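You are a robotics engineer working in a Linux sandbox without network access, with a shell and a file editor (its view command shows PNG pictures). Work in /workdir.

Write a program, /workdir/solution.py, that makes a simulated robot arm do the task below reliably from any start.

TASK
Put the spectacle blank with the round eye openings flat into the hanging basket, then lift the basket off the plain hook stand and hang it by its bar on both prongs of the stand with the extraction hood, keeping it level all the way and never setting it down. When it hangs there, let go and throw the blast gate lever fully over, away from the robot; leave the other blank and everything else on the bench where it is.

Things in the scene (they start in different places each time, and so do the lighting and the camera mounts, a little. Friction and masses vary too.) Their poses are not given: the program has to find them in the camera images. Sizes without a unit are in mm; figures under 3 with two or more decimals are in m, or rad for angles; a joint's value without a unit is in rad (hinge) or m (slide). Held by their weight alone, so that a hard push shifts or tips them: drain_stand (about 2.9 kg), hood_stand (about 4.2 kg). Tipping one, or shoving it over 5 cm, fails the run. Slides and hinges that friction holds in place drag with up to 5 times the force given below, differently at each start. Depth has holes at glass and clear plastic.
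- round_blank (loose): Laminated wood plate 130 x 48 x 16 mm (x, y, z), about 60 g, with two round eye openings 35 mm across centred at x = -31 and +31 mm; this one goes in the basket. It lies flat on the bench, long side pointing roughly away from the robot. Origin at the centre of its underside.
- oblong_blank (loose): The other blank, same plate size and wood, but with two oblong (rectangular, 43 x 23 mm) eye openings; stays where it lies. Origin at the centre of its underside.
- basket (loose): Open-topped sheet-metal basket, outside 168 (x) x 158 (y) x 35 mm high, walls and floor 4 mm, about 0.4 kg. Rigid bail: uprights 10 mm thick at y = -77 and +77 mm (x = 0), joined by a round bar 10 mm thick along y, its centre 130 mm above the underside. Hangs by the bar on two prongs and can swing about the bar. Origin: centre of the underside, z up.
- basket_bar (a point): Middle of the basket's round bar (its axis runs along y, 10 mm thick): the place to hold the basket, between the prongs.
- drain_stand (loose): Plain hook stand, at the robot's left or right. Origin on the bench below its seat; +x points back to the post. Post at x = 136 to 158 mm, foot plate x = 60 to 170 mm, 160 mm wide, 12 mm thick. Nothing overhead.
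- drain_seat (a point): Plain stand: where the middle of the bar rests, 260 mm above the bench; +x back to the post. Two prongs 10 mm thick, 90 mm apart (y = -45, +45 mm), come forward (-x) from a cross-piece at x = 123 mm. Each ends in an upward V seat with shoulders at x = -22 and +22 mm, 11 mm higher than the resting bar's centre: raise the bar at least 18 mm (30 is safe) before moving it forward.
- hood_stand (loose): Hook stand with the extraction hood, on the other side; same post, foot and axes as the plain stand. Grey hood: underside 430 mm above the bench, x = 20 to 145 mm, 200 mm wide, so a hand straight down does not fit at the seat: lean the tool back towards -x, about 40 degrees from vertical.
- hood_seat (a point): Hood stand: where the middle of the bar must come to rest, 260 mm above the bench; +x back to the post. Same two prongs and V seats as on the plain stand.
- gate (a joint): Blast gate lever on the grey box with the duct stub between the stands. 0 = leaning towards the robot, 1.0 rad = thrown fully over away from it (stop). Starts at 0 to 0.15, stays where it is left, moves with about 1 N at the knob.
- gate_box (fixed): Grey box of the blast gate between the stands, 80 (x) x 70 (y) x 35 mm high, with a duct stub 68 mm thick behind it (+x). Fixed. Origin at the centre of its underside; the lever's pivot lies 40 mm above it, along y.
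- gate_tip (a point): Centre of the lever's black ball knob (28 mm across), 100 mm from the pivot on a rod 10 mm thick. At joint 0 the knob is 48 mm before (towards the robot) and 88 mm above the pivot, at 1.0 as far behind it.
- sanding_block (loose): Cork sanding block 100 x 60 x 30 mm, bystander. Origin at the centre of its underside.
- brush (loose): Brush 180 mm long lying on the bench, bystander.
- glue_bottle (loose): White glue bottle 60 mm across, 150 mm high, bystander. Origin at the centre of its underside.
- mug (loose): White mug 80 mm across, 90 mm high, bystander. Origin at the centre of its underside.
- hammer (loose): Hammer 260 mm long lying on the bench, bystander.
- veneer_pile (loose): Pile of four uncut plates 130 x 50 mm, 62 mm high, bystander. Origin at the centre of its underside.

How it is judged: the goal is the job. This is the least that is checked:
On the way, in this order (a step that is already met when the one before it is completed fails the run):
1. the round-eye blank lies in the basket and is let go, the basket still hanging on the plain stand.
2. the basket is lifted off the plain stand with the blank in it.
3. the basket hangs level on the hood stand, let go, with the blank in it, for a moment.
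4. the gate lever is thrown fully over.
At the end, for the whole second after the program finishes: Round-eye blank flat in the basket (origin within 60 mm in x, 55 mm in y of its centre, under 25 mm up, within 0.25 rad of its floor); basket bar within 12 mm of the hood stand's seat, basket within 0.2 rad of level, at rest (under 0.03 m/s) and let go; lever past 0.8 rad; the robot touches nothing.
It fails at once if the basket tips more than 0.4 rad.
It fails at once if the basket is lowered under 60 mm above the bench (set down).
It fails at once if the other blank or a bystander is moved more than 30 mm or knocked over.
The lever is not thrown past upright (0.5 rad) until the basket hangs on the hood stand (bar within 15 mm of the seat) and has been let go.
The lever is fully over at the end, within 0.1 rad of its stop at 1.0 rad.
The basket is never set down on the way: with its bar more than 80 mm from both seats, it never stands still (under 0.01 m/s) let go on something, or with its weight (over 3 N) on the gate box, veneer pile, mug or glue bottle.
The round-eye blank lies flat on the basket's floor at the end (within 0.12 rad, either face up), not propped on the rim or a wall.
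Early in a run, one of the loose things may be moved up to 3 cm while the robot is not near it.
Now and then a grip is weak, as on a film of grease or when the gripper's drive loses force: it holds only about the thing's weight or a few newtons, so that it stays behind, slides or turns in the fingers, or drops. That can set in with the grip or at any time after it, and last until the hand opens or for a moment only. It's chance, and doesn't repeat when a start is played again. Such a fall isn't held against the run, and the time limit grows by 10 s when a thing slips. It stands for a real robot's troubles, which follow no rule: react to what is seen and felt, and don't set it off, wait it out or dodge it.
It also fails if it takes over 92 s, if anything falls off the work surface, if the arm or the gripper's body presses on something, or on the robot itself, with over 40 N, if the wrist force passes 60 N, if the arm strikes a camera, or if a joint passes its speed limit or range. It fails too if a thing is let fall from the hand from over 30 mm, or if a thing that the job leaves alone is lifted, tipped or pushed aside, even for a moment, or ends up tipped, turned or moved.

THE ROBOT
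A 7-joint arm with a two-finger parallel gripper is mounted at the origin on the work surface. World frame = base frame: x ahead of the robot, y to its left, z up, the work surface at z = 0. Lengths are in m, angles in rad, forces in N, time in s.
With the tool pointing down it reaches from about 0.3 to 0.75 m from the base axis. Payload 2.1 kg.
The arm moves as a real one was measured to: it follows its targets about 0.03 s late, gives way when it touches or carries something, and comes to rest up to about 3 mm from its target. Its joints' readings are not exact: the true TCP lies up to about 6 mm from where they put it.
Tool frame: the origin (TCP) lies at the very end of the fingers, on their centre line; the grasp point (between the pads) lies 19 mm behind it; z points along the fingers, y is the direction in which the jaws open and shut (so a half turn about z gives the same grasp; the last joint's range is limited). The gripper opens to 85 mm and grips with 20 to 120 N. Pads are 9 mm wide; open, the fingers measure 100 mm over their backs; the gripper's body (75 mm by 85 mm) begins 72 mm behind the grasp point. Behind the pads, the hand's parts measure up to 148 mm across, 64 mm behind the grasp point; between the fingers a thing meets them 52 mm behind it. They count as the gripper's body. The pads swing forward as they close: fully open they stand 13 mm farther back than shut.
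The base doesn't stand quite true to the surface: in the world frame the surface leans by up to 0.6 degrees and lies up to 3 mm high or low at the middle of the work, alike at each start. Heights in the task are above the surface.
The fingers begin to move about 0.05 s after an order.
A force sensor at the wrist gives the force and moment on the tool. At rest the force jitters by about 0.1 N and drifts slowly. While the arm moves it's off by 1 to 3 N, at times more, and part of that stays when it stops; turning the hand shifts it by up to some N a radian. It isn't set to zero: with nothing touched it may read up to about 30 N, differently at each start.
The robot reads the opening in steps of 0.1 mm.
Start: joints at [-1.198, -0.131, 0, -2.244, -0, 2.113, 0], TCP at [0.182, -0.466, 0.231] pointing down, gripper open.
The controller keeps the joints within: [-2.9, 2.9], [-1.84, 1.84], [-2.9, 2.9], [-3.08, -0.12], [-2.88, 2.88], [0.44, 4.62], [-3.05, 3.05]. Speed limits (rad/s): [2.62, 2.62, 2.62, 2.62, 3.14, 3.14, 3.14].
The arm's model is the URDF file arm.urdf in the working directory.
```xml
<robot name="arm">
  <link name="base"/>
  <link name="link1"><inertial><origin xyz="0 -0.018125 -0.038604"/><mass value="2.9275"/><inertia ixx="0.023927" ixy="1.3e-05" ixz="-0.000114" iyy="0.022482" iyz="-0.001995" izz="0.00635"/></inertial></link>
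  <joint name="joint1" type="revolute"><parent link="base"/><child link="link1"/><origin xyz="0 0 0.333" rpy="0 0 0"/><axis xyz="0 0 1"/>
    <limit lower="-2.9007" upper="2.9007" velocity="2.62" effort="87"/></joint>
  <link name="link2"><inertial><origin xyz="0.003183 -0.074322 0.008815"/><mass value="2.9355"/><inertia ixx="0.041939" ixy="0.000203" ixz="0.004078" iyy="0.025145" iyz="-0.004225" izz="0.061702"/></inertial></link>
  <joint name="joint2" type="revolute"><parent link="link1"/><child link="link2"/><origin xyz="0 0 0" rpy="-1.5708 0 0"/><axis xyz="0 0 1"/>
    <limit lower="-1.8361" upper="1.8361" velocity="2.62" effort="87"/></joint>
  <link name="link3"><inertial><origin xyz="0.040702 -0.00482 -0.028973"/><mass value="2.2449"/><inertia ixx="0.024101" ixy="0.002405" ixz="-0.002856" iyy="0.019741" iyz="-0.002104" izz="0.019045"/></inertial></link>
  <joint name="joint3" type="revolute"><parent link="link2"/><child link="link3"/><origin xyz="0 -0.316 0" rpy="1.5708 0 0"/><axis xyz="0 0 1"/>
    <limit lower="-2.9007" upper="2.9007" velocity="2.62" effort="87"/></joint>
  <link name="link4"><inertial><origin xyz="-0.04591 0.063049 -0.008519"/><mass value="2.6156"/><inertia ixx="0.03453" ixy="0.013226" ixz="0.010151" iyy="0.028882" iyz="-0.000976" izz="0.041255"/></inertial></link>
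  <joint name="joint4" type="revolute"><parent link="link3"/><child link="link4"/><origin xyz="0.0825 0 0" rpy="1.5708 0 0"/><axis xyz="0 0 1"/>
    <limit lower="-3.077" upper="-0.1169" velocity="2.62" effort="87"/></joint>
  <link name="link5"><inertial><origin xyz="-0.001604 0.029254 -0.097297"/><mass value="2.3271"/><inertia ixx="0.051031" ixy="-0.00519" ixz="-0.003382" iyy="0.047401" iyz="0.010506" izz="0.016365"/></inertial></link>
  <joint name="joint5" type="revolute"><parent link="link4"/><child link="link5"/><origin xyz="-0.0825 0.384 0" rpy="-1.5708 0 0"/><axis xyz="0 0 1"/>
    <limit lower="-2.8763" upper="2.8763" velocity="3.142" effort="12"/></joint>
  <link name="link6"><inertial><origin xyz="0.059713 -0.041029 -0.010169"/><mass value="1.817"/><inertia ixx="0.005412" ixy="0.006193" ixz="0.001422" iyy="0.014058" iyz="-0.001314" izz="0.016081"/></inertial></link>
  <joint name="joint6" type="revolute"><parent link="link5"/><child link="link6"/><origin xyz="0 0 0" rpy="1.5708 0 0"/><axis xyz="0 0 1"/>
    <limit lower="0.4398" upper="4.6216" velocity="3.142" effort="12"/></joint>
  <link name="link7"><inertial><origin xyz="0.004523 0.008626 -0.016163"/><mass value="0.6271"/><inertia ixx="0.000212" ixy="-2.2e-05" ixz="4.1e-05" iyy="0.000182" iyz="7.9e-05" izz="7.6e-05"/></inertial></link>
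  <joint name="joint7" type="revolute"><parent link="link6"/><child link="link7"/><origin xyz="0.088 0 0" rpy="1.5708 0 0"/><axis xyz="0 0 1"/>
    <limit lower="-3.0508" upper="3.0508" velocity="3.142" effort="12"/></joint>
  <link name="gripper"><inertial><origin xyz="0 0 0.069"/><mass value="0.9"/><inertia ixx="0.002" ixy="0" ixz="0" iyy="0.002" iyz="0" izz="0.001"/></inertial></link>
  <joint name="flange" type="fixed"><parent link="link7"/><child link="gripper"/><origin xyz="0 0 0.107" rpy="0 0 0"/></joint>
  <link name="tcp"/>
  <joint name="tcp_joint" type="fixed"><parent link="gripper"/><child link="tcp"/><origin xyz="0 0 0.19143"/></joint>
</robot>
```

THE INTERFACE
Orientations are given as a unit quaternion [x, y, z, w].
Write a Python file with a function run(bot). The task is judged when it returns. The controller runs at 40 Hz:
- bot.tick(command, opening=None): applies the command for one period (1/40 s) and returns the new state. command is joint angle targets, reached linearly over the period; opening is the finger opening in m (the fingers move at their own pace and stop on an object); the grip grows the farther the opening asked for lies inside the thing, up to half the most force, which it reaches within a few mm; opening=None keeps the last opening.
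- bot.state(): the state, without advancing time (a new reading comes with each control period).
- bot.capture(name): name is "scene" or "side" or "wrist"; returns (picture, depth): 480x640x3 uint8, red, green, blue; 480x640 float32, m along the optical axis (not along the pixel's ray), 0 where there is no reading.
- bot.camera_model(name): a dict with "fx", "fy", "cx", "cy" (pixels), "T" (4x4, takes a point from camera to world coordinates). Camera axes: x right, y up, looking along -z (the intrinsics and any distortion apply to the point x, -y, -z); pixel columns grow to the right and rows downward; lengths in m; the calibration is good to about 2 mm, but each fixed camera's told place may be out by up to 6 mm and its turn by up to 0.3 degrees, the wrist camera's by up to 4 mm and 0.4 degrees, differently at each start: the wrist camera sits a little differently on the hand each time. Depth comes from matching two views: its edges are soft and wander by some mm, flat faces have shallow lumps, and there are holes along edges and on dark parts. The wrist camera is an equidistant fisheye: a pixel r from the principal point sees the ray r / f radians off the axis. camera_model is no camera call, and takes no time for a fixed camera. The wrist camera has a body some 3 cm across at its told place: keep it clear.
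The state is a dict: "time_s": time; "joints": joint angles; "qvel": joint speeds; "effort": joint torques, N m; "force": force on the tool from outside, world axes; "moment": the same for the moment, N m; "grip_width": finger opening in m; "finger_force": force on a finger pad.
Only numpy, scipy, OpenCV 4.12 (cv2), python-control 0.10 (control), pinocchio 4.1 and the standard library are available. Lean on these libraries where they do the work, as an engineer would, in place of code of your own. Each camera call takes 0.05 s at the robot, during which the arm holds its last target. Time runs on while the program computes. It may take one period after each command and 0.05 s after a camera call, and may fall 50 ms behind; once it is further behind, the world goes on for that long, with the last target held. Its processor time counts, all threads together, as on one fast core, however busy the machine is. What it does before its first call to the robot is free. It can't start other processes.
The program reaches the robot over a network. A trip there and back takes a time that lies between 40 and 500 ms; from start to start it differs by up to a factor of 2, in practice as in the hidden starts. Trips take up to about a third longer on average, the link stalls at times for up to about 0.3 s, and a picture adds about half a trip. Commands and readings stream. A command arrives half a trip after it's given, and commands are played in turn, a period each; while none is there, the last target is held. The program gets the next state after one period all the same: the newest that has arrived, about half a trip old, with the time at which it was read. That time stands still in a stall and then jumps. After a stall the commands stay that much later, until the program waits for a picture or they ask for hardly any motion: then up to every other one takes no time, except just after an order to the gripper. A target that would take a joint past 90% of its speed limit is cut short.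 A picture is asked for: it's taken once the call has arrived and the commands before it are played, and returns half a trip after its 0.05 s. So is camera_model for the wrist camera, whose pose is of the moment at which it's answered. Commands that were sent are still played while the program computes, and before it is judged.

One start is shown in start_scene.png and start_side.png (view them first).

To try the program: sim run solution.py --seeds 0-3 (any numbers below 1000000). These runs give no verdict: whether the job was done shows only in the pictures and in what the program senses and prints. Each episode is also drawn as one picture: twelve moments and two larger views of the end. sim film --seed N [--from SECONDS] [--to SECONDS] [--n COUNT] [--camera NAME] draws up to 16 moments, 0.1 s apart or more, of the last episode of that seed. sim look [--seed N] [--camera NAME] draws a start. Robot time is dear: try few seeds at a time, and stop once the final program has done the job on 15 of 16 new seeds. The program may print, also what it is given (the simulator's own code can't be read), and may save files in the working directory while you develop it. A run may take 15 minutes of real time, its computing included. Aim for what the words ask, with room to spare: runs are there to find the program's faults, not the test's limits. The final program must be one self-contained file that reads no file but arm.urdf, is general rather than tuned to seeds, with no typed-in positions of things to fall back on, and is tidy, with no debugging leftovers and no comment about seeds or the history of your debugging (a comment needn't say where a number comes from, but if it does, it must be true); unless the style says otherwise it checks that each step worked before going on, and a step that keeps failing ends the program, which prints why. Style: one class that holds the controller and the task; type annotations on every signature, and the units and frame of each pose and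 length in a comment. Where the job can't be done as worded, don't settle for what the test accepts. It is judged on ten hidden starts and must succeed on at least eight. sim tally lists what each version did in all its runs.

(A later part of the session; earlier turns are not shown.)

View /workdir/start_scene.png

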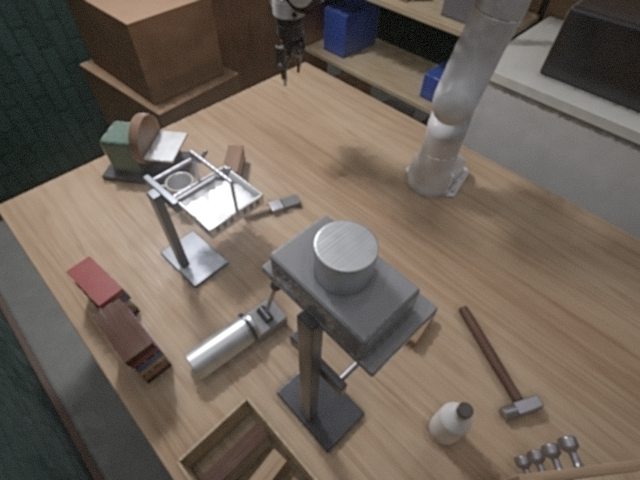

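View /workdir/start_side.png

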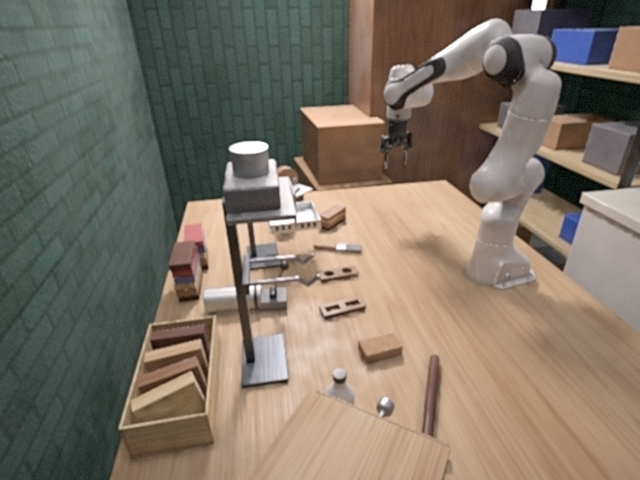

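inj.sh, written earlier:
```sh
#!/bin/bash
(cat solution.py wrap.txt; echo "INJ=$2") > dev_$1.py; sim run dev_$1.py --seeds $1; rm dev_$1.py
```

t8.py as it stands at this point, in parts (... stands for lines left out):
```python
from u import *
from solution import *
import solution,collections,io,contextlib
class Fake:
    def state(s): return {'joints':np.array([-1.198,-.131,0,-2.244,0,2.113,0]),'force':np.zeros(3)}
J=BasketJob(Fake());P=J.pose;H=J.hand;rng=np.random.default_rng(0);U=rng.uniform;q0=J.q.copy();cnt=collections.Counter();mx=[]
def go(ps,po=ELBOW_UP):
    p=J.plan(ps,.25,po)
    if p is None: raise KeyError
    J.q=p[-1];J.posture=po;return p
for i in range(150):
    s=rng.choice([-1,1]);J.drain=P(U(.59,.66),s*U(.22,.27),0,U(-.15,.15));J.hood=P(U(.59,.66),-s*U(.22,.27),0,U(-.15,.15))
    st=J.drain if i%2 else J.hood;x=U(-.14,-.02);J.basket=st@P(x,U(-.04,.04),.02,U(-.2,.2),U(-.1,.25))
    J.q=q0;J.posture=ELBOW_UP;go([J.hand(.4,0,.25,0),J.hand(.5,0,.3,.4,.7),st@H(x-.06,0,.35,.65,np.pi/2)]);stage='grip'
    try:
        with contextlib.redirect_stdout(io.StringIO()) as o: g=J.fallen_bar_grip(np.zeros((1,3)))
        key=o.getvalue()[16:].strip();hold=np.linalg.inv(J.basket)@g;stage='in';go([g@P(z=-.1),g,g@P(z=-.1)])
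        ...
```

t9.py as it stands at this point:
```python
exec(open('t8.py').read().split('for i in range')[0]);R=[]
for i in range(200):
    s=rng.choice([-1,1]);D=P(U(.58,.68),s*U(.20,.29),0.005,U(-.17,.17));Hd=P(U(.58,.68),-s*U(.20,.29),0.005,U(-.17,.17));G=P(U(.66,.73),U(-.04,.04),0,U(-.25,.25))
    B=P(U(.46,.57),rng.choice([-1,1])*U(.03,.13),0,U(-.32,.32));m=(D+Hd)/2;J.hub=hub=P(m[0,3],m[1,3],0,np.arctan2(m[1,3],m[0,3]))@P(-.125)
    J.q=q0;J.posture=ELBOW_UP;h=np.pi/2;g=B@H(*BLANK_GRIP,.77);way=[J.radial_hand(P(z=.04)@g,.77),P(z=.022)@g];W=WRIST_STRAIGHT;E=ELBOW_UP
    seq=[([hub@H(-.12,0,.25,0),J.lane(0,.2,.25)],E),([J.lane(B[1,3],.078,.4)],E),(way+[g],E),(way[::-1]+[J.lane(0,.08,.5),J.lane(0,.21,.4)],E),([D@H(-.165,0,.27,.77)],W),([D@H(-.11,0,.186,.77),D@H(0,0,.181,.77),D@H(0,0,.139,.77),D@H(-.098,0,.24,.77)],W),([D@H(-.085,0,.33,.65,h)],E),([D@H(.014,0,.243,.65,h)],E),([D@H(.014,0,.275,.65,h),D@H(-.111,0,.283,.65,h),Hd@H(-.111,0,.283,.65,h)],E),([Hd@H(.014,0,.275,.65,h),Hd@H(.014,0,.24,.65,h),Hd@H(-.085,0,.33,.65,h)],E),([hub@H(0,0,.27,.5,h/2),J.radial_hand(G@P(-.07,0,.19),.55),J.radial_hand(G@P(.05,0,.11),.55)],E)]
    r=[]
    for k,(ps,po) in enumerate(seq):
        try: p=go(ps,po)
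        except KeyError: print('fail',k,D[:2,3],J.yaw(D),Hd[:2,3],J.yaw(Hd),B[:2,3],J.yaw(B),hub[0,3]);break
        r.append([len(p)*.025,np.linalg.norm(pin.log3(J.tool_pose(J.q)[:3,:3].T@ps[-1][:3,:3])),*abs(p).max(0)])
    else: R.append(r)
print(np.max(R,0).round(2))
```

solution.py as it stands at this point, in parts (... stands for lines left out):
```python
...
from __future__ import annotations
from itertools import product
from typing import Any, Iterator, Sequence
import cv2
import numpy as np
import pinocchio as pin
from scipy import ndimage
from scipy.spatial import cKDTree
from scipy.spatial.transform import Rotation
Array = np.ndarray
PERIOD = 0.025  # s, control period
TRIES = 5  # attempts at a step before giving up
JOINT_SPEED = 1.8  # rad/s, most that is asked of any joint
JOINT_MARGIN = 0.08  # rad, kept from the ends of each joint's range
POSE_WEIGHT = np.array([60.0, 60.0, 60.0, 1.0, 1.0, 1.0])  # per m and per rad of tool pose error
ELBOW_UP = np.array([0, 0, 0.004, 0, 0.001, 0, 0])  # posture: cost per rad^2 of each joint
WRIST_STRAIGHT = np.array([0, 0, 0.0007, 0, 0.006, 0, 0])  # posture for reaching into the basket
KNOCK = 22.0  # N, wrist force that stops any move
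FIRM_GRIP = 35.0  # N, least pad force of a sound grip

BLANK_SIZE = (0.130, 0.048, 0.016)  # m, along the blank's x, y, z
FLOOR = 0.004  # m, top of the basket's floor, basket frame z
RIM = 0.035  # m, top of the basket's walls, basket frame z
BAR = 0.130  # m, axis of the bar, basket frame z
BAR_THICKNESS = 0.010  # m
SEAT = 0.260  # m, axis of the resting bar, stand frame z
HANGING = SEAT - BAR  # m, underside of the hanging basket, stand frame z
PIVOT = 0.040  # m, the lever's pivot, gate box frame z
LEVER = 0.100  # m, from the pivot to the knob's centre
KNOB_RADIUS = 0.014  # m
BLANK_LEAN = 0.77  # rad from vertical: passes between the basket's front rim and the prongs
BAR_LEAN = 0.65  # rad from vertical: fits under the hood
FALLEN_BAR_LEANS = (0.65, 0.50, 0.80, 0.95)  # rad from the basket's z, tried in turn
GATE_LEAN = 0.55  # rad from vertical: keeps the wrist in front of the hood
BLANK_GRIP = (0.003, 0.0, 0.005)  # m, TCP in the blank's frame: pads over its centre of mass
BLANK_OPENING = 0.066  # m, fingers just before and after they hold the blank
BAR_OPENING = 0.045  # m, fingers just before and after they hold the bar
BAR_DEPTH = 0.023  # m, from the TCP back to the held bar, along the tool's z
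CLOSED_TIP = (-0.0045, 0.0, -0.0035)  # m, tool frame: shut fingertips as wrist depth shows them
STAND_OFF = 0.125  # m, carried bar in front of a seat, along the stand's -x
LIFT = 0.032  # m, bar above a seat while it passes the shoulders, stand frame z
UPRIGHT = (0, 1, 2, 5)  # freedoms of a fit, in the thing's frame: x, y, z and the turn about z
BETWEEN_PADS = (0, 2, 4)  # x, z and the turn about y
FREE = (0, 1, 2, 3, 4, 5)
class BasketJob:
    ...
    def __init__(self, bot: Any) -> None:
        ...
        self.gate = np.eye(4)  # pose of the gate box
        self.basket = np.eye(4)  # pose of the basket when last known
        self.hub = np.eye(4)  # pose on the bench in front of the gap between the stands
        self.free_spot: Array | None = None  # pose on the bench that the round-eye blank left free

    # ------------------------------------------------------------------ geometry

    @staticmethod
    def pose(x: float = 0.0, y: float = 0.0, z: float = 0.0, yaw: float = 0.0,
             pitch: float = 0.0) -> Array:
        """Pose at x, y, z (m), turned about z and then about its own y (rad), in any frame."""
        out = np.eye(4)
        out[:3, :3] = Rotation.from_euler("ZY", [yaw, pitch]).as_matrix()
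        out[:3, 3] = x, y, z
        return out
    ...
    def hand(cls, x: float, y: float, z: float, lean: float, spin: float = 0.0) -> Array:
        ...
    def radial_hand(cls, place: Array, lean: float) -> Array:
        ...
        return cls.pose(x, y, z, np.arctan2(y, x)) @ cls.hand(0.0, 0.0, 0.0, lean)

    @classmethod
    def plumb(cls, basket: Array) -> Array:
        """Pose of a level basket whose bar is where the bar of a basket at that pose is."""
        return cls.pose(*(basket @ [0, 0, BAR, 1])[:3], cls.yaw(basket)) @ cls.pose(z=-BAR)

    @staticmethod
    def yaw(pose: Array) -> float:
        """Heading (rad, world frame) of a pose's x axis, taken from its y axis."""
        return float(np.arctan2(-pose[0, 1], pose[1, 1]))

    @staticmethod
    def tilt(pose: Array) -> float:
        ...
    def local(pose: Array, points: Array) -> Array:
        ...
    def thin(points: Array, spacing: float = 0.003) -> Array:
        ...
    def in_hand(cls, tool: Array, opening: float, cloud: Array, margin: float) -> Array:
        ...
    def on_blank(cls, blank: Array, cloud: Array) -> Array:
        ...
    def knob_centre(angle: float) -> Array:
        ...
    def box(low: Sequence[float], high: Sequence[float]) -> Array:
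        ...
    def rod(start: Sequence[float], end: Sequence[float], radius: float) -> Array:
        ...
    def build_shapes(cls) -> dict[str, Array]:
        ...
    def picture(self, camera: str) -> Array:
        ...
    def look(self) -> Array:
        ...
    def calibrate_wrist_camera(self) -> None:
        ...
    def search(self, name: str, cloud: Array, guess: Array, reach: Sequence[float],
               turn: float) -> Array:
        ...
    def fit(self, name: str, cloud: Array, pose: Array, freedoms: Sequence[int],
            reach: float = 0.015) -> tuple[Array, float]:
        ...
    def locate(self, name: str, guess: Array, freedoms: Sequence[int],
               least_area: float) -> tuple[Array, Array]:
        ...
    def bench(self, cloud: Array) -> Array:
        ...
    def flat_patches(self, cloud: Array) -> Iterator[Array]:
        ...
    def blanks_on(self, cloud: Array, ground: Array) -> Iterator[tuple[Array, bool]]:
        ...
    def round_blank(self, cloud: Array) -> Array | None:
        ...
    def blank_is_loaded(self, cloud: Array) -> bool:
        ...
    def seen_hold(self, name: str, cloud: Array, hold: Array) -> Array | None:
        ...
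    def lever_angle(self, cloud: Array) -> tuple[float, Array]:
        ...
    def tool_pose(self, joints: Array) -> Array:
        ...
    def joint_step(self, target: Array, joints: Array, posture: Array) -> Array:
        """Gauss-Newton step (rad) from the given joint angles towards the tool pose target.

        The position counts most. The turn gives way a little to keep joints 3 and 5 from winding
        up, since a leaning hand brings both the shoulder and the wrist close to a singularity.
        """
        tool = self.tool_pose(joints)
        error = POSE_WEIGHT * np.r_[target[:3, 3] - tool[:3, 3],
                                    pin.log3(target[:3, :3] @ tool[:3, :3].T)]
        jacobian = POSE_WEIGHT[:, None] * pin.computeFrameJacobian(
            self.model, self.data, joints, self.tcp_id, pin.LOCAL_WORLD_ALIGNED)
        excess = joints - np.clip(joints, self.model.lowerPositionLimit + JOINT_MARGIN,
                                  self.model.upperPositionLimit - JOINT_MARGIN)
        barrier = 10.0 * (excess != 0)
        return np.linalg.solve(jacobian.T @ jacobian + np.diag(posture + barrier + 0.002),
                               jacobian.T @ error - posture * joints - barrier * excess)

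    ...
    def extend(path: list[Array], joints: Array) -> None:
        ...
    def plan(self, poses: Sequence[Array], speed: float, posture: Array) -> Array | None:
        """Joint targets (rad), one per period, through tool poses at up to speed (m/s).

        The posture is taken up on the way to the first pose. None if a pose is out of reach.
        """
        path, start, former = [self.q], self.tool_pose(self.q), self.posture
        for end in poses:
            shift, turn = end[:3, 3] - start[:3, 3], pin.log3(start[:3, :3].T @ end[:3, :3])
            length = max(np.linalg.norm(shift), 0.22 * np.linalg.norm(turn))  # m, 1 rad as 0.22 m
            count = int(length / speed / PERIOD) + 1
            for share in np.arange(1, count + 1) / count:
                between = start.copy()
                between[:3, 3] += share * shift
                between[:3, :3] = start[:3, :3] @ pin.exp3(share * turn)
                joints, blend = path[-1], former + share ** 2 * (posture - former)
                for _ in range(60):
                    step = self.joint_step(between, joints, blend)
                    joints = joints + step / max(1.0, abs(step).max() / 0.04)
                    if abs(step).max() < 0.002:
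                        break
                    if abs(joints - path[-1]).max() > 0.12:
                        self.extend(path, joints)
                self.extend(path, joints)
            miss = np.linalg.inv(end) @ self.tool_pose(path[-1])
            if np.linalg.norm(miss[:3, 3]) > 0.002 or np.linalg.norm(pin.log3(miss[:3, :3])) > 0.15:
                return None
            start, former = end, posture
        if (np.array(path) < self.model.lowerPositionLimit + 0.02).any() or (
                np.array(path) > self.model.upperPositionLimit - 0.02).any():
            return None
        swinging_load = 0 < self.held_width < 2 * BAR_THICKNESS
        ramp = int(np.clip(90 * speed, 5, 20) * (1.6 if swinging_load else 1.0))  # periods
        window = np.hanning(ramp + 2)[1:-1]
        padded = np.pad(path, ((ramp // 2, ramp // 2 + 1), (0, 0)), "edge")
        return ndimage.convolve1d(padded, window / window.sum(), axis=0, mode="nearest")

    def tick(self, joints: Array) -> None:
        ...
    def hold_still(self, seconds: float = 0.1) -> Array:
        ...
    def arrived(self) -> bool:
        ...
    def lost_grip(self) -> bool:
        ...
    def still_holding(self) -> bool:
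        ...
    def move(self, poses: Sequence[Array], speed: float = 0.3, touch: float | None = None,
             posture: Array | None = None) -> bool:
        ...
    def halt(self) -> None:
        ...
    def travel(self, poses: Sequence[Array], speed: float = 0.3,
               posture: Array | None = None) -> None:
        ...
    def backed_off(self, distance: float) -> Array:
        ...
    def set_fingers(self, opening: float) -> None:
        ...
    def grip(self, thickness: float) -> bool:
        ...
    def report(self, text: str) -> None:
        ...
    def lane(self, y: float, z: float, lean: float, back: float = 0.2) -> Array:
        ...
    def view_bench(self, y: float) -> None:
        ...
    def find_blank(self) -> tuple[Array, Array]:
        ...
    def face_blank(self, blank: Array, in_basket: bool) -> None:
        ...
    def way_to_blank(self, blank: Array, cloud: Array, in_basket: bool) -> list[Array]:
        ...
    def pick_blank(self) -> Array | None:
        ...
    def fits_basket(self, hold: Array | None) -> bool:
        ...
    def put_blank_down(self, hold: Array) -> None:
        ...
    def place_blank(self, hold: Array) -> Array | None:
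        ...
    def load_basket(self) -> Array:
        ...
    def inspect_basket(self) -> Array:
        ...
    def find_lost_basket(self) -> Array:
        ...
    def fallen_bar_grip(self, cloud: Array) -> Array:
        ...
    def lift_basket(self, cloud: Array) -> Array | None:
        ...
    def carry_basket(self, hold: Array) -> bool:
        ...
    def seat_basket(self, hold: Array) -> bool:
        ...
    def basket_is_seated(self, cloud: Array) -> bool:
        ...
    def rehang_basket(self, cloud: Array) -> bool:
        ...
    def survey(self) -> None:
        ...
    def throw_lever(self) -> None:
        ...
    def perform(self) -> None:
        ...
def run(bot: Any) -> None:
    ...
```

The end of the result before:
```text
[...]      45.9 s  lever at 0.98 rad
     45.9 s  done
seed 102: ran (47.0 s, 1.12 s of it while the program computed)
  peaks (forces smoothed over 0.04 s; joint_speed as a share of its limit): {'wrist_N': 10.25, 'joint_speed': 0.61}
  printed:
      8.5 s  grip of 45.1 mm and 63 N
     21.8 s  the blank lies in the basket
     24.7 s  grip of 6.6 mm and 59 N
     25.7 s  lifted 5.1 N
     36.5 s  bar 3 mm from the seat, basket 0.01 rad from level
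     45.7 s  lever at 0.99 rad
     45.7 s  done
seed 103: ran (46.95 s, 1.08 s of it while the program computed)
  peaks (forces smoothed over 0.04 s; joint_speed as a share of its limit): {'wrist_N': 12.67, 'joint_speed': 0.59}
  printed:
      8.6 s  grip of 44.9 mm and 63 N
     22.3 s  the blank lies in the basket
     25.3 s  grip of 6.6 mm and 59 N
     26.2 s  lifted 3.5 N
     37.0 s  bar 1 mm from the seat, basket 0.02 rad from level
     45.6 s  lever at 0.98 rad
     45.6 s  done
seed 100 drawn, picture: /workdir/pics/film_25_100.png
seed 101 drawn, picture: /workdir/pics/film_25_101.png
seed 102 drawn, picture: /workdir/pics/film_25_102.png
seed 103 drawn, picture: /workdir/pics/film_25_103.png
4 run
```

```bash
cd /workdir; cat > mont.py <<'E'
import cv2,numpy as np,sys
R=[]
for f in sys.argv[1:]:
    im=cv2.imread(f);a=cv2.resize(im[0:225,0:300],(600,450));b=cv2.resize(im[450:675,900:1200],(600,450))
    R.append(np.hstack([a,b,im[675:1125]]))
cv2.imwrite('m.png',cv2.resize(np.vstack(R),None,fx=.83,fy=.83,interpolation=cv2.INTER_AREA))
E
python3 mont.py pics/film_25_10[0-3].png
```

View /workdir/m.png

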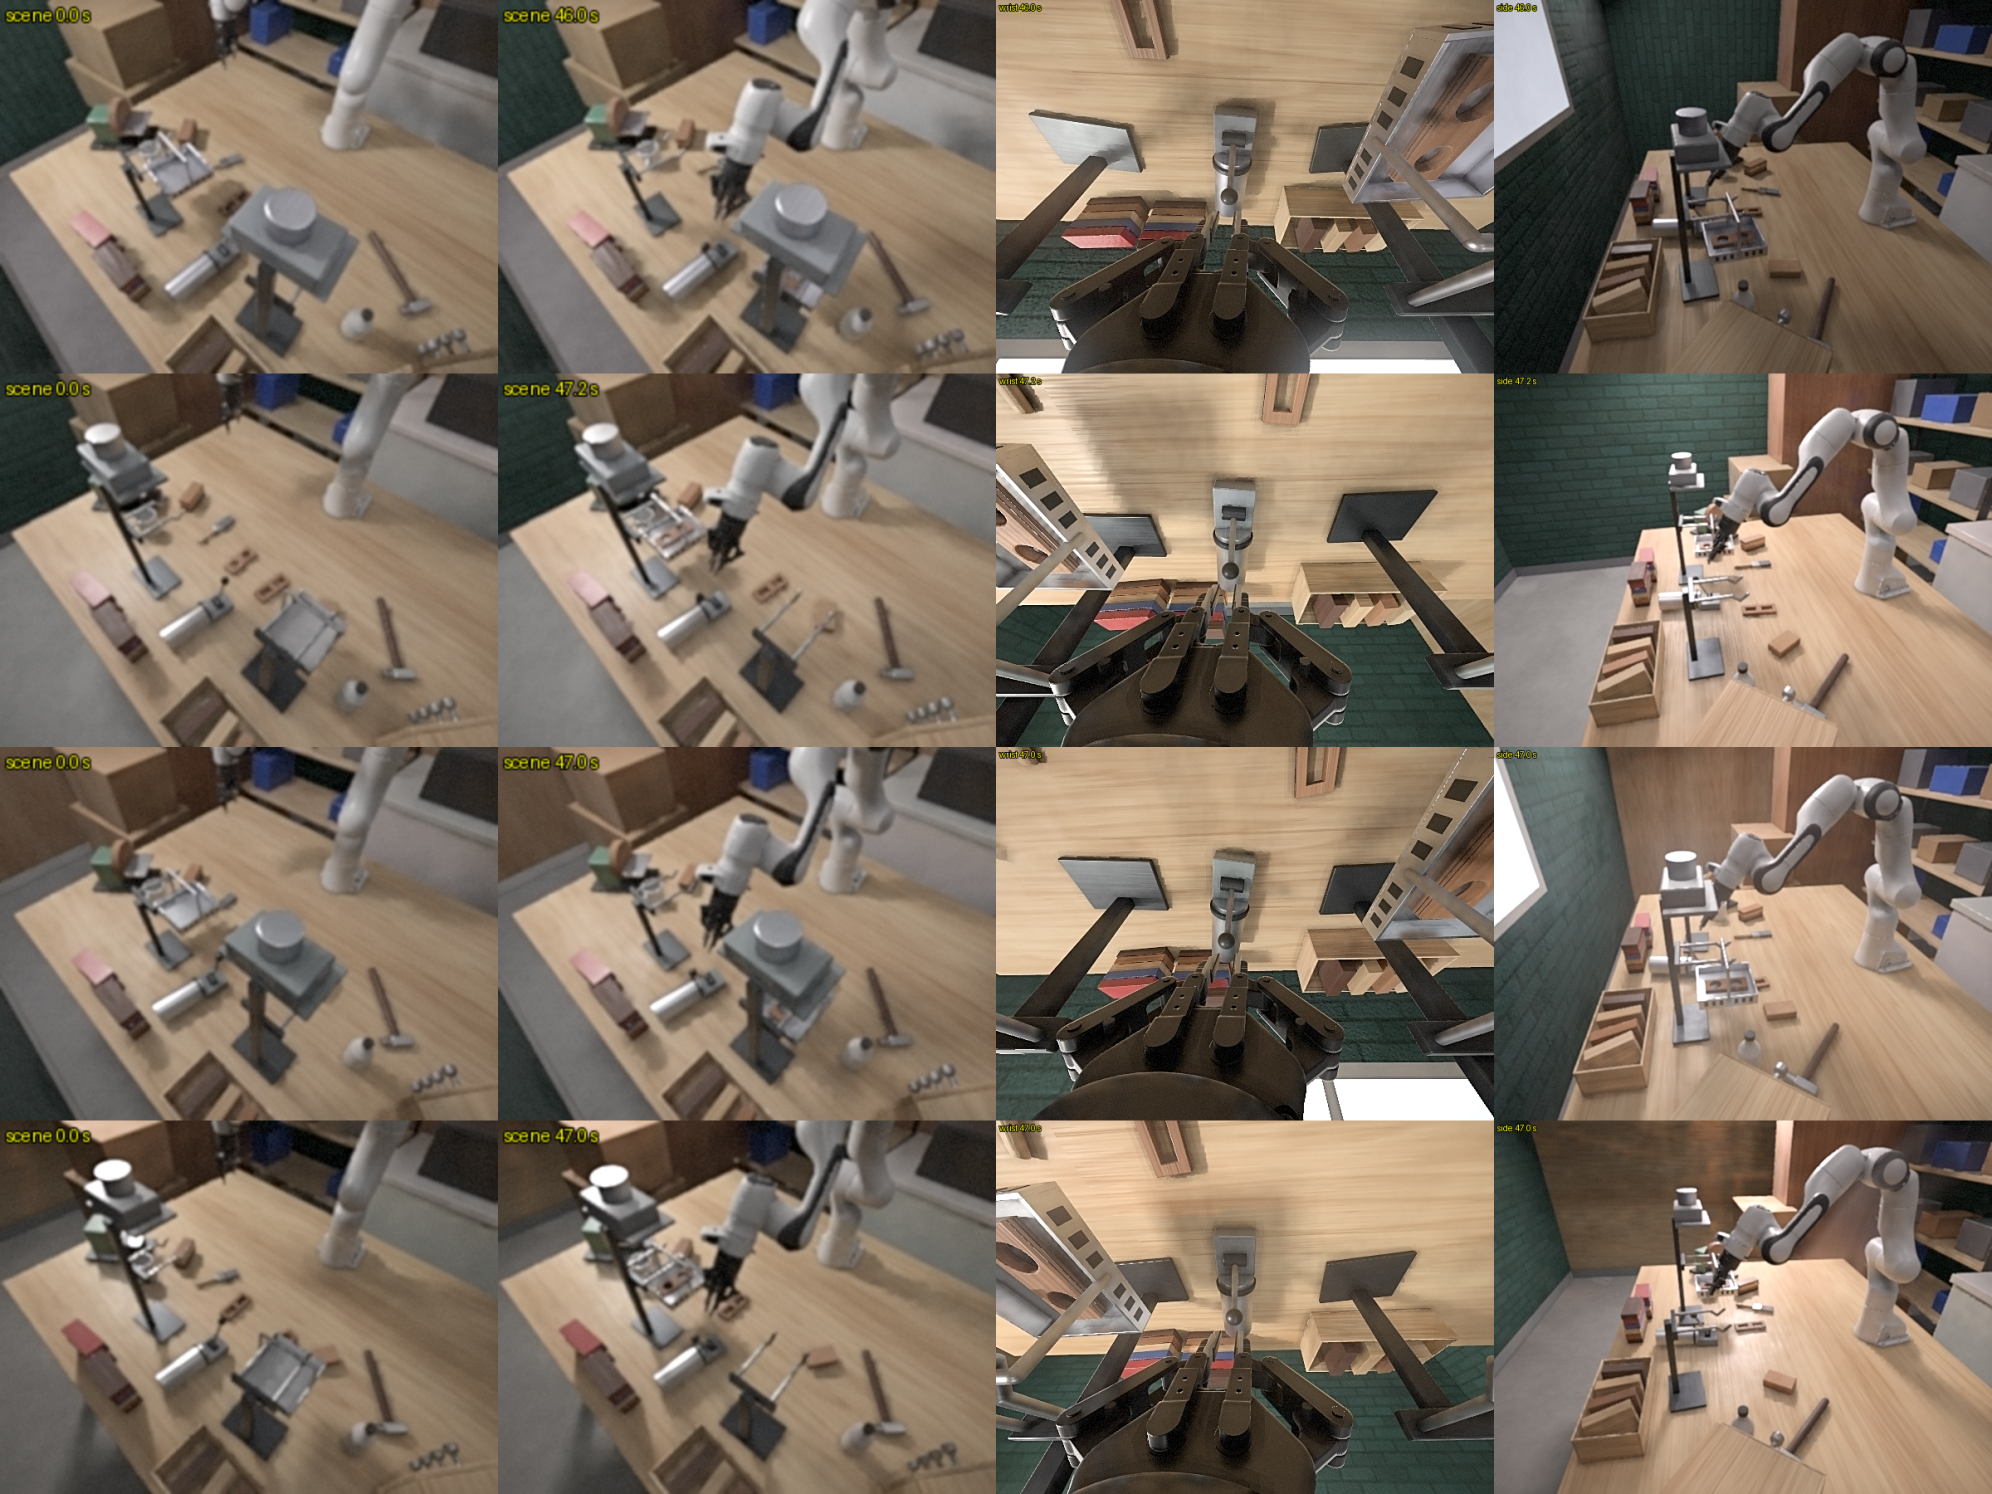

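```bash
cd /workdir; ./inj.sh 5 "{'blank':3.3,'basket':3.6}" > o1; ./inj.sh 6 "{'blank':6.1}" > o2; cat o1 o2
```

```text
seed 5: stopped at 18.52 s: the arm or the gripper's body pressed on something with over 40 N (18.52 s, 0.74 s of it while the program computed)
  peaks (forces smoothed over 0.04 s; joint_speed as a share of its limit): {'wrist_N': 4.89, 'joint_speed': 0.59}
  printed:
      7.7 s  grip of 45.1 mm and 63 N
    INJECT blank 11.04 [0.4413 0.2438 0.27  ]
     11.8 s  the load has slipped out of the fingers
seed 5 drawn, picture: /workdir/pics/film_26_5.png
1 run
seed 6: ran (65.14 s, 1.87 s of it while the program computed)
  peaks (forces smoothed over 0.04 s; joint_speed as a share of its limit): {'wrist_N': 12.77, 'joint_speed': 0.64}
  printed:
      8.7 s  grip of 45.1 mm and 63 N
    INJECT blank 14.84 [ 0.5677 -0.2531  0.1889]
     16.5 s  the load has slipped out of the fingers
     21.0 s  the blank does not lie flat in the basket
     26.9 s  grip of 44.9 mm and 63 N
     38.7 s  the blank lies in the basket
     41.8 s  grip of 6.6 mm and 59 N
     42.8 s  lifted 4.1 N
     54.0 s  bar 2 mm from the seat, basket 0.01 rad from level
     63.7 s  lever at 0.98 rad
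     63.7 s  done
    LOG data/r_16544.pkl
seed 6 drawn, picture: /workdir/pics/film_27_6.png
1 run
```

```bash
cd /workdir; sim film --seed 5 --from 11.5 --to 18.5 --n 9 --camera side; ls -la data/r_41277.pkl
```

View /workdir/pics/film_26_5.png

```text
picture: /workdir/pics/part_4_5.png
-rw-r--r-- 1 agent agent 28984472 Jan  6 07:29 data/r_41277.pkl
```

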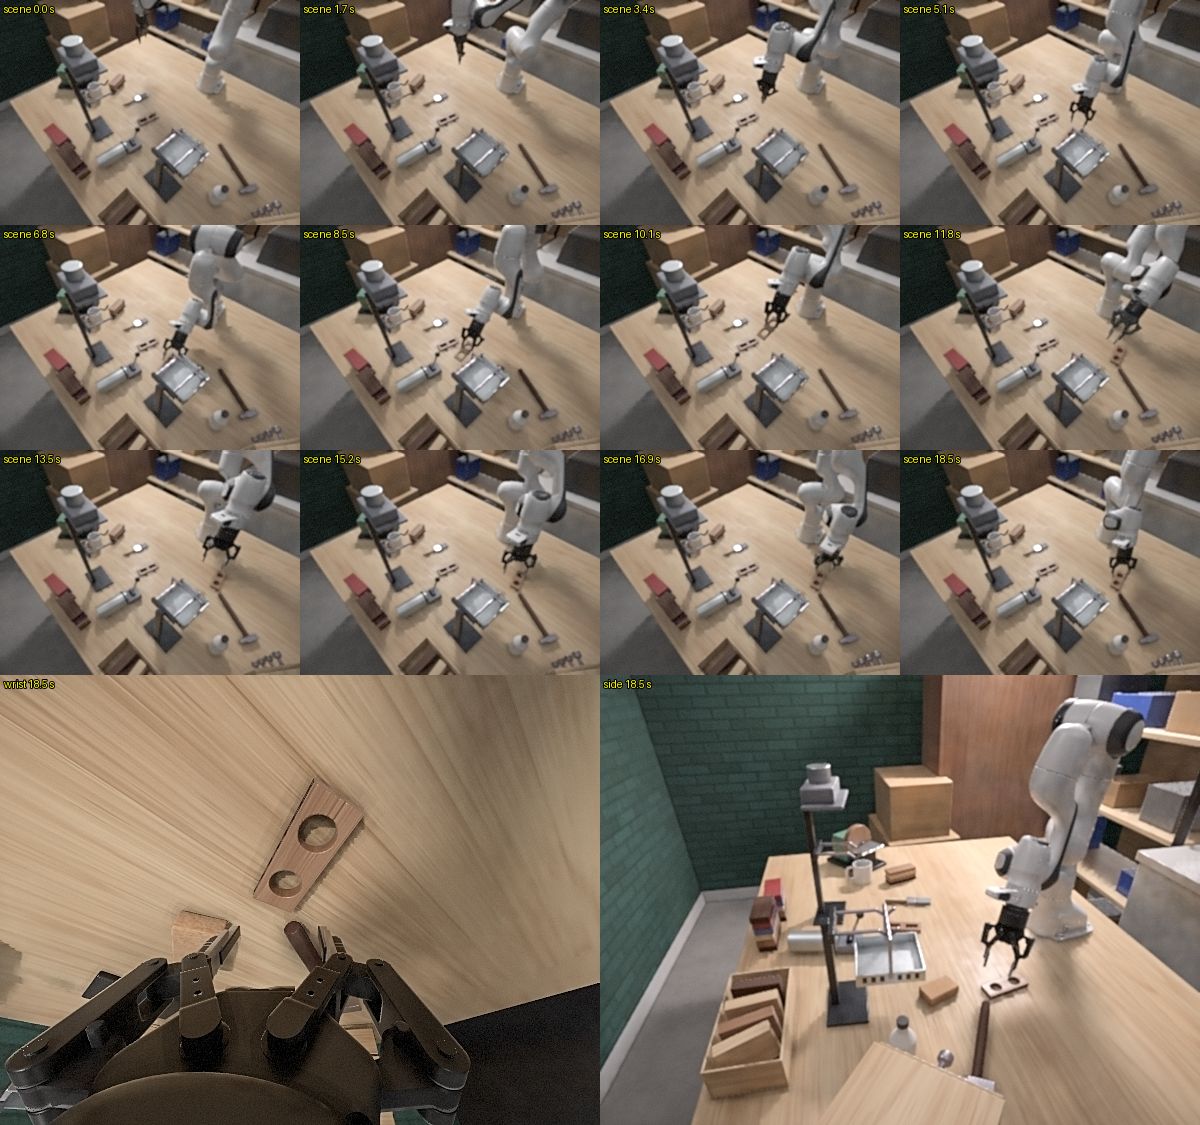

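```bash
cd /workdir; cat > t10.py <<'E'
exec(open('t8.py').read().split('for i in range')[0])
import glob
def info(q):
    pin.forwardKinematics(J.model,J.data,q);o=[J.data.oMi[i] for i in range(8)]
    w=o[5].translation;sh=np.array([0,0,.333])
    side=[(o[5].homogeneous@[0,.085,z,1])[:3] for z in (0,-.08,-.16)]
    d=lambda p:np.linalg.norm(p-[0,0,np.clip(p[2],0,.333)])
    ax=o[2].rotation[:,2]
    ds=lambda p:np.linalg.norm(p-sh-ax*np.clip((p-sh)@ax,-.06,.06))
    fore=[(o[5].homogeneous@[0,0,z,1])[:3] for z in (0,-.1,-.2)]
    return np.array([d(w),np.linalg.norm(w-sh),min(map(ds,side)),min(map(d,side)),min(map(ds,fore)),q[3]])
for f in glob.glob('data/r_*.pkl')+glob.glob('data/drop*.pkl'):
    S=pickle.load(open(f,'rb'))[0];print(f,np.min([info(s[0]) for s in S[::3]],0))
J.hub=P(.499)
for bx,by,yaw in[(.30,.27,.3),(.32,.28,.3),(.29,.25,.3)]:
    J.q=q0;B=P(bx,by,.002,yaw);go([J.hand(.4,0,.25,0),J.lane(.24,.26,0),J.lane(by,.2,.3),J.radial_hand(P(z=.1)@B,0)])
    g=B@H(*BLANK_GRIP,.77);p=J.plan([J.radial_hand(P(z=.04)@g,.77),P(z=.023)@g,g],.2,ELBOW_UP)
    print(bx,by,p is not None)
    if p is not None:
        for q in p[::8]: print('  ',q.round(2),info(q).round(3))
E
OMP_NUM_THREADS=1 python3 t10.py
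```

View /workdir/pics/part_4_5.png

```text
data/r_33666.pkl [ 0.2579  0.2579  0.2455  0.261   0.2149 -2.8979]
data/r_95867.pkl [ 0.2449  0.2493  0.2097  0.2428  0.2179 -2.9243]
data/r_41277.pkl [ 0.2636  0.2672  0.2143  0.2494  0.2254 -2.869 ]
data/r_2044.pkl [ 0.2312  0.2594  0.213   0.2277  0.2146 -2.8931]
data/r_88238.pkl [ 0.2451  0.2492  0.2077  0.2416  0.2148 -2.9245]
data/r_16544.pkl [ 0.2322  0.2626  0.2258  0.2199  0.2337 -2.8831]
data/r_66490.pkl [ 0.233   0.2599  0.2289  0.2205  0.2324 -2.8917]
data/dropb5.pkl [ 0.2248  0.2249  0.1705  0.1824  0.2092 -2.999 ]
data/dropb6.pkl [ 0.2315  0.2619  0.2202  0.2192  0.2321 -2.8853]
data/drop5.pkl [ 0.2508  0.2672  0.2014  0.2221  0.2276 -2.8689]
0.3 0.27 True
   [ 0.73 -0.19  0.   -2.7   0.    2.5  -0.  ] [ 0.323  0.323  0.295  0.306  0.295 -2.695]
   [ 0.73 -0.2   0.   -2.72  0.    2.54 -0.  ] [ 0.314  0.314  0.289  0.301  0.288 -2.722]
   [ 0.73 -0.24  0.   -2.86 -0.    2.79  0.  ] [ 0.271  0.271  0.252  0.265  0.25  -2.859]
   [ 0.74 -0.24 -0.01 -2.98 -0.03  3.04  0.02] [ 0.233  0.233  0.216  0.23   0.217 -2.975]
   [ 0.77 -0.22 -0.11 -3.   -0.25  3.12  0.18] [ 0.225  0.225  0.196  0.205  0.208 -3.   ]
   [ 0.75 -0.2  -0.16 -3.   -0.55  3.17  0.4 ] [ 0.225  0.225  0.175  0.18   0.207 -2.998]
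   [ 0.53 -0.17 -0.01 -3.   -0.76  3.26  0.56] [ 0.225  0.225  0.152  0.163  0.21  -2.998]
   [ 0.25 -0.15  0.24 -3.   -0.84  3.33  0.62] [ 0.224  0.225  0.132  0.157  0.204 -2.998]
   [-0.02 -0.14  0.5  -3.   -0.86  3.39  0.64] [ 0.223  0.225  0.116  0.155  0.189 -2.999]
   [-0.3  -0.15  0.78 -3.   -0.88  3.44  0.66] [ 0.223  0.225  0.102  0.153  0.174 -3.   ]
   [-0.6  -0.21  1.08 -3.   -0.91  3.51  0.73] [ 0.223  0.225  0.092  0.151  0.161 -3.   ]
   [-0.88 -0.38  1.38 -3.   -0.96  3.69  0.86] [ 0.223  0.225  0.09   0.148  0.153 -2.999]
   [-1.02 -0.64  1.56 -3.   -0.95  3.94  1.  ] [ 0.222  0.225  0.094  0.148  0.152 -2.998]
   [-1.07 -0.91  1.66 -3.   -0.89  4.19  1.12] [ 0.221  0.226  0.104  0.148  0.153 -2.996]
   [-1.07 -1.18  1.71 -2.98 -0.83  4.41  1.28] [ 0.226  0.232  0.115  0.149  0.159 -2.979]
   [-1.06 -1.34  1.76 -2.98 -0.75  4.53  1.37] [ 0.226  0.232  0.124  0.148  0.16  -2.976]
   [-1.03 -1.37  1.85 -3.   -0.6   4.54  1.4 ] [ 0.213  0.224  0.134  0.14   0.154 -3.002]
   [-0.89 -1.57  1.85 -3.   -0.57  4.54  1.68] [ 0.215  0.224  0.137  0.136  0.154 -3.002]
   [-0.74 -1.72  1.85 -3.   -0.59  4.49  1.98] [ 0.219  0.225  0.137  0.135  0.155 -2.998]
   [-0.62 -1.65  1.83 -2.99 -0.71  4.26  2.18] [ 0.223  0.229  0.128  0.136  0.158 -2.986]
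   [-0.56 -1.69  1.86 -2.95 -0.74  4.19  2.34] [ 0.233  0.241  0.136  0.141  0.17  -2.948]
   [-0.56 -1.72  1.88 -2.94 -0.73  4.21  2.37] [ 0.235  0.244  0.14   0.141  0.173 -2.939]
0.32 0.28 True
   [ 0.72 -0.13  0.   -2.63  0.    2.49 -0.  ] [ 0.344  0.344  0.311  0.321  0.314 -2.628]
   [ 0.72 -0.14  0.   -2.65  0.    2.54 -0.  ] [ 0.336  0.336  0.305  0.315  0.306 -2.654]
   [ 0.72 -0.18  0.   -2.79 -0.    2.78  0.  ] [ 0.292  0.292  0.272  0.284  0.269 -2.792]
   [ 0.72 -0.17  0.   -2.91 -0.    3.05  0.  ] [ 0.252  0.252  0.236  0.249  0.234 -2.915]
   [ 0.73 -0.13 -0.01 -2.98  0.03  3.24 -0.02] [ 0.231  0.231  0.219  0.233  0.215 -2.979]
   [ 0.88 -0.1  -0.09 -3.    0.23  3.34 -0.16] [ 0.223  0.225  0.235  0.243  0.209 -2.999]
   [ 1.08 -0.06 -0.22 -3.    0.41  3.43 -0.26] [ 0.22   0.224  0.253  0.254  0.204 -3.002]
   [ 0.95 -0.   -0.04 -3.01  0.46  3.52 -0.25] [ 0.216  0.222  0.247  0.256  0.207 -3.008]
   [ 0.68  0.03  0.26 -3.01  0.5   3.58 -0.26] [ 0.213  0.221  0.232  0.257  0.2   -3.01 ]
   [ 0.38  0.06  0.58 -3.01  0.55  3.63 -0.29] [ 0.212  0.221  0.218  0.26   0.181 -3.01 ]
   [ 0.06  0.11  0.91 -3.01  0.6   3.69 -0.35] [ 0.211  0.222  0.21   0.263  0.165 -3.009]
   [-0.25  0.26  1.2  -3.01  0.66  3.8  -0.5 ] [ 0.211  0.223  0.209  0.268  0.155 -3.006]
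   [-0.46  0.53  1.34 -3.    0.7   3.98 -0.74] [ 0.213  0.225  0.212  0.271  0.154 -3.   ]
   [-0.47  0.81  1.26 -3.    0.61  4.23 -0.89] [ 0.208  0.225  0.208  0.267  0.156 -2.998]
   [-0.39  0.93  1.11 -3.    0.46  4.41 -0.87] [ 0.196  0.225  0.2    0.258  0.16  -2.999]
   [-0.17  0.79  0.94 -3.    0.42  4.42 -0.62] [ 0.185  0.225  0.2    0.252  0.166 -3.   ]
   [ 0.12  0.63  0.73 -3.    0.43  4.37 -0.35] [ 0.177  0.225  0.207  0.241  0.176 -3.   ]
   [ 0.4   0.54  0.52 -3.    0.45  4.32 -0.15] [ 0.174  0.225  0.217  0.235  0.188 -3.   ]
   [ 0.65  0.49  0.33 -3.    0.47  4.27  0.  ] [ 0.173  0.225  0.229  0.23   0.199 -2.999]
   [ 0.9   0.46  0.13 -3.    0.49  4.21  0.13] [ 0.173  0.225  0.242  0.227  0.208 -2.998]
   [ 1.12  0.46 -0.01 -2.98  0.57  4.15  0.24] [ 0.18   0.232  0.262  0.234  0.216 -2.979]
   [ 1.22  0.53 -0.04 -2.93  0.67  4.13  0.31] [ 0.19   0.249  0.286  0.248  0.231 -2.925]
   [ 1.22  0.58 -0.04 -2.91  0.66  4.14  0.33] [ 0.19   0.255  0.291  0.247  0.236 -2.908]
0.29 0.25 True
   [ 0.71 -0.26  0.   -2.76  0.    2.5  -0.  ] [ 0.302  0.302  0.281  0.292  0.278 -2.759]
   [ 0.71 -0.27  0.   -2.79  0.    2.55 -0.  ] [ 0.294  0.294  0.274  0.285  0.27  -2.785]
   [ 0.71 -0.3  -0.   -2.92 -0.    2.78  0.  ] [ 0.251  0.251  0.234  0.248  0.233 -2.919]
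   [ 0.77 -0.3  -0.09 -3.   -0.12  2.95  0.09] [ 0.225  0.225  0.206  0.216  0.209 -2.999]
   [ 0.91 -0.3  -0.31 -3.   -0.42  2.97  0.3 ] [ 0.224  0.224  0.189  0.19   0.199 -3.002]
   [ 1.   -0.3  -0.49 -3.   -0.73  3.    0.51] [ 0.225  0.225  0.164  0.165  0.19  -3.   ]
   [ 0.92 -0.27 -0.47 -3.   -1.    3.1   0.73] [ 0.225  0.225  0.144  0.145  0.191 -2.999]
   [ 0.64 -0.22 -0.23 -3.   -1.14  3.21  0.85] [ 0.225  0.225  0.137  0.137  0.205 -2.998]
   [ 0.36 -0.19  0.04 -3.   -1.17  3.28  0.88] [ 0.225  0.225  0.13   0.136  0.21  -2.998]
   [ 0.07 -0.18  0.32 -3.   -1.17  3.35  0.89] [ 0.225  0.225  0.115  0.135  0.2   -2.998]
   [-0.23 -0.2   0.63 -3.   -1.16  3.41  0.9 ] [ 0.224  0.225  0.097  0.135  0.182 -2.999]
   [-0.54 -0.25  0.94 -3.   -1.16  3.5   0.93] [ 0.224  0.225  0.083  0.135  0.166 -3.   ]
   [-0.82 -0.42  1.25 -3.   -1.16  3.68  1.02] [ 0.224  0.225  0.076  0.135  0.156 -3.   ]
   [-0.98 -0.69  1.45 -3.   -1.13  3.95  1.13] [ 0.224  0.225  0.079  0.137  0.153 -2.999]
   [-1.04 -0.98  1.56 -3.   -1.05  4.22  1.24] [ 0.224  0.225  0.087  0.14   0.152 -2.998]
   [-1.05 -1.25  1.66 -3.   -0.93  4.45  1.35] [ 0.222  0.225  0.099  0.14   0.152 -2.999]
   [-1.05 -1.36  1.74 -3.01 -0.8   4.54  1.4 ] [ 0.216  0.221  0.111  0.136  0.15  -3.01 ]
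   [-0.95 -1.5   1.77 -3.01 -0.75  4.55  1.59] [ 0.215  0.22   0.115  0.133  0.149 -3.014]
   [-0.81 -1.67  1.78 -3.01 -0.73  4.54  1.86] [ 0.217  0.221  0.117  0.131  0.15  -3.012]
   [-0.71 -1.75  1.79 -3.01 -0.75  4.49  2.09] [ 0.219  0.222  0.118  0.13   0.151 -3.008]
   [-0.57 -1.76  1.81 -3.   -0.8   4.33  2.31] [ 0.22   0.224  0.116  0.127  0.153 -3.002]
   [-0.51 -1.75  1.91 -3.   -0.72  4.26  2.39] [ 0.217  0.225  0.128  0.123  0.157 -2.998]
   [-0.51 -1.75  1.93 -3.   -0.7   4.25  2.38] [ 0.216  0.226  0.131  0.122  0.157 -2.997]
```

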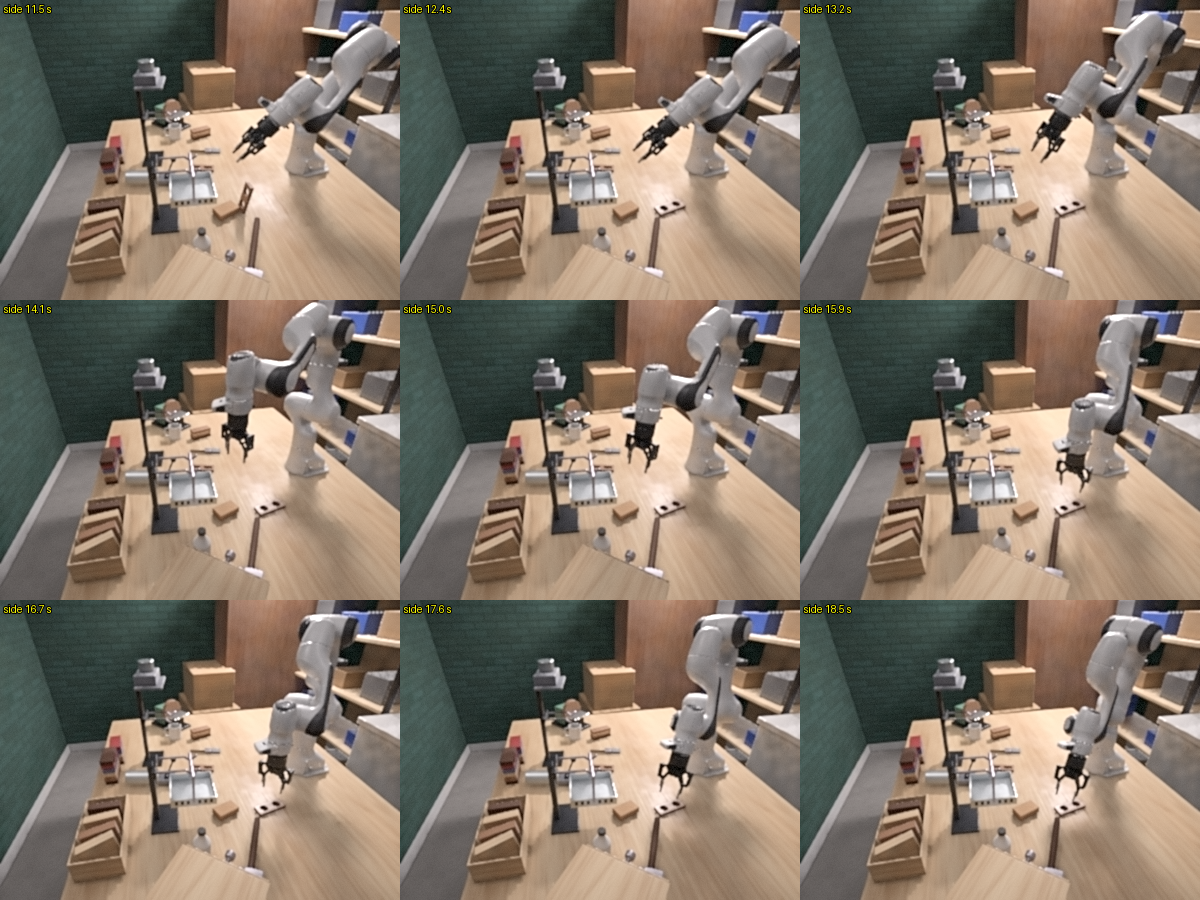

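```bash
cd /workdir; python3 - <<'E'
s=open('solution.py').read()
def rep(a,b):
    global s
    assert s.count(a)==1,a
    s=s.replace(a,b)
rep("        barrier = 10.0 * (excess != 0)\n","""        barrier = 10.0 * (excess != 0)
        # With the elbow fully folded, twisting joint 5 would swing the forearm into the shoulder.
        posture = posture + np.eye(7)[4] * np.interp(joints[3], (-3.0, -2.96), (0.2, 0.0))
""")
rep('''    @staticmethod
    def extend''','''    def is_safe(self, joints: Array) -> bool:
        """Whether joint angles (rad) are in range and keep the forearm off the base and shoulder."""
        pin.forwardKinematics(self.model, self.data, joints)
        forearm = np.array([self.data.oMi[5].act(point) for point in FOREARM])  # m, world frame
        forearm[:, 2] -= np.minimum(forearm[:, 2], self.data.oMi[2].translation[2])
        return bool(np.linalg.norm(forearm, axis=1).min() > SELF_CLEARANCE
                    and (joints > self.model.lowerPositionLimit + 0.02).all()
                    and (joints < self.model.upperPositionLimit - 0.02).all())

    @staticmethod
    def extend''')
rep('''        if (np.array(path) < self.model.lowerPositionLimit + 0.02).any() or (
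                np.array(path) > self.model.upperPositionLimit - 0.02).any():
''','''        if not all(self.is_safe(joints) for joints in path[3::3]):
''')
rep("KNOCK = 22.0","""FOREARM = np.array([[0, 0, 0], [0, 0.085, 0], [0, 0.085, -0.08], [0, 0.085, -0.16]])  # m, link 5
SELF_CLEARANCE = 0.18  # m, from those points to the base's axis up to the shoulder, world frame
KNOCK = 22.0""")
rep("Whether joint angles (rad) are in range and keep the forearm off the base and shoulder.","Whether joint angles (rad) are in range and keep the forearm off base and shoulder.")
open('solution.py','w').write(s)
E
cat > t11.py <<'E'
exec(open('t10.py').read().split('for f in')[0]);J.hub=P(.499);J.bench=lambda c:J.hub;J.free_spot=P(.499,.085,.002);M=[]
for i in range(200):
    B=P(U(.24,.56),U(-.33,.33),.002,U(-1.5,1.5));J.q=q0;J.posture=ELBOW_UP;y=B[1,3];ps=[]
    if np.hypot(*B[:2,3])<.3: continue
    def travel(w,speed=0,posture=None): ps.append(go(w))
    J.travel=travel;st='face'
    try:
        go([J.hand(.4,0,.25,0),J.lane(y,.26,0)]);J.face_blank(B,False);st='way';way=J.way_to_blank(B,np.array([[1,1,1.]]),False);travel(way);hold=np.linalg.inv(B)@J.tool_pose(J.q);st='out'
        y=y if abs(y)>.17 else 0;travel(way[:2][::-1]+[J.lane(y,.082,.5,.3),J.lane(y,.21,.4,.3)])
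        st='next'
        if J.fits_basket(hold): ps.append(go([P(.62,.24 if i%2 else -.24)@H(-.165,0,.27,.77)],WRIST_STRAIGHT));cnt['direct']+=1
        else: travel([J.lane(0,.21,.35),J.lane(0,.08,.35)]);cnt['relay']+=1
        a=np.vstack(ps);M.append(np.r_[np.min([info(q) for q in a[::4]],0),-abs(a).max(0)])
    except (KeyError,RuntimeError): cnt[st]+=1;print(st,B[:2,3],round(J.yaw(B),2))
print(cnt,np.min(M,0),np.percentile(M,5,0))
E
sed -i 's/abs(p).max(0)\])/abs(p).max(0),*-np.min([info(q) for q in p[::4]],0)[2:5]])/; s/open(.t8.py.).read().split(.for i in range.)/open("t10.py").read().split("for f in")/' t9.py
export OMP_NUM_THREADS=1; python3 t8.py > o1 & python3 t9.py > o2 & python3 t11.py > o3; wait; cat o1 o2 o3
```

```text
Counter({'': 149, 'fail in ': 1}) [0.2349 2.5534 1.6917 1.2366 2.0049 1.0316 4.5427 2.5155]
[[ 3.2   0.    1.2   0.75  0.    2.73  0.    2.54  0.14 -0.29 -0.3  -0.29]
 [ 1.28  0.    0.33  0.45  0.    2.96  0.02  3.22  0.02 -0.22 -0.24 -0.22]
 [ 2.3   0.    0.75  0.63  0.07  2.98  0.92  4.23  0.23 -0.21 -0.2  -0.22]
 [ 2.75  0.    0.75  0.63  0.07  2.99  0.92  4.23  0.23 -0.21 -0.2  -0.21]
 [ 2.    0.04  0.55  0.79  1.22  3.    0.45  3.12  1.07 -0.19 -0.22 -0.2 ]
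 [ 3.5   0.    2.12  0.79  2.42  3.    0.13  3.5   1.08 -0.19 -0.22 -0.19]
 [ 2.82  0.    0.99  0.63  1.53  2.89  0.76  3.24  2.86 -0.21 -0.26 -0.22]
 [ 1.1   0.    0.63  0.53  0.1   2.63  0.85  2.98  2.91 -0.29 -0.3  -0.31]
 [ 3.53  0.    0.63  0.69  0.14  2.88  0.85  2.98  2.97 -0.23 -0.25 -0.24]
 [ 1.78  0.    0.63  0.51  0.14  2.72  0.82  2.94  2.97 -0.25 -0.27 -0.29]
 [ 3.85  0.    0.63  0.66  0.1   2.81  0.7   3.11  2.84 -0.26 -0.28 -0.26]]
Counter({'relay': 147, 'direct': 37}) [ 0.1807  0.2207  0.1671  0.1816  0.1662 -3.012  -1.5299 -0.7957 -0.9616 -3.012  -1.0793 -4.2583 -2.1527] [ 0.1988  0.222   0.1936  0.1991  0.1831 -3.0079 -0.9586 -0.7219 -0.8124 -3.0079 -0.8092 -4.1702 -2.0037]
```

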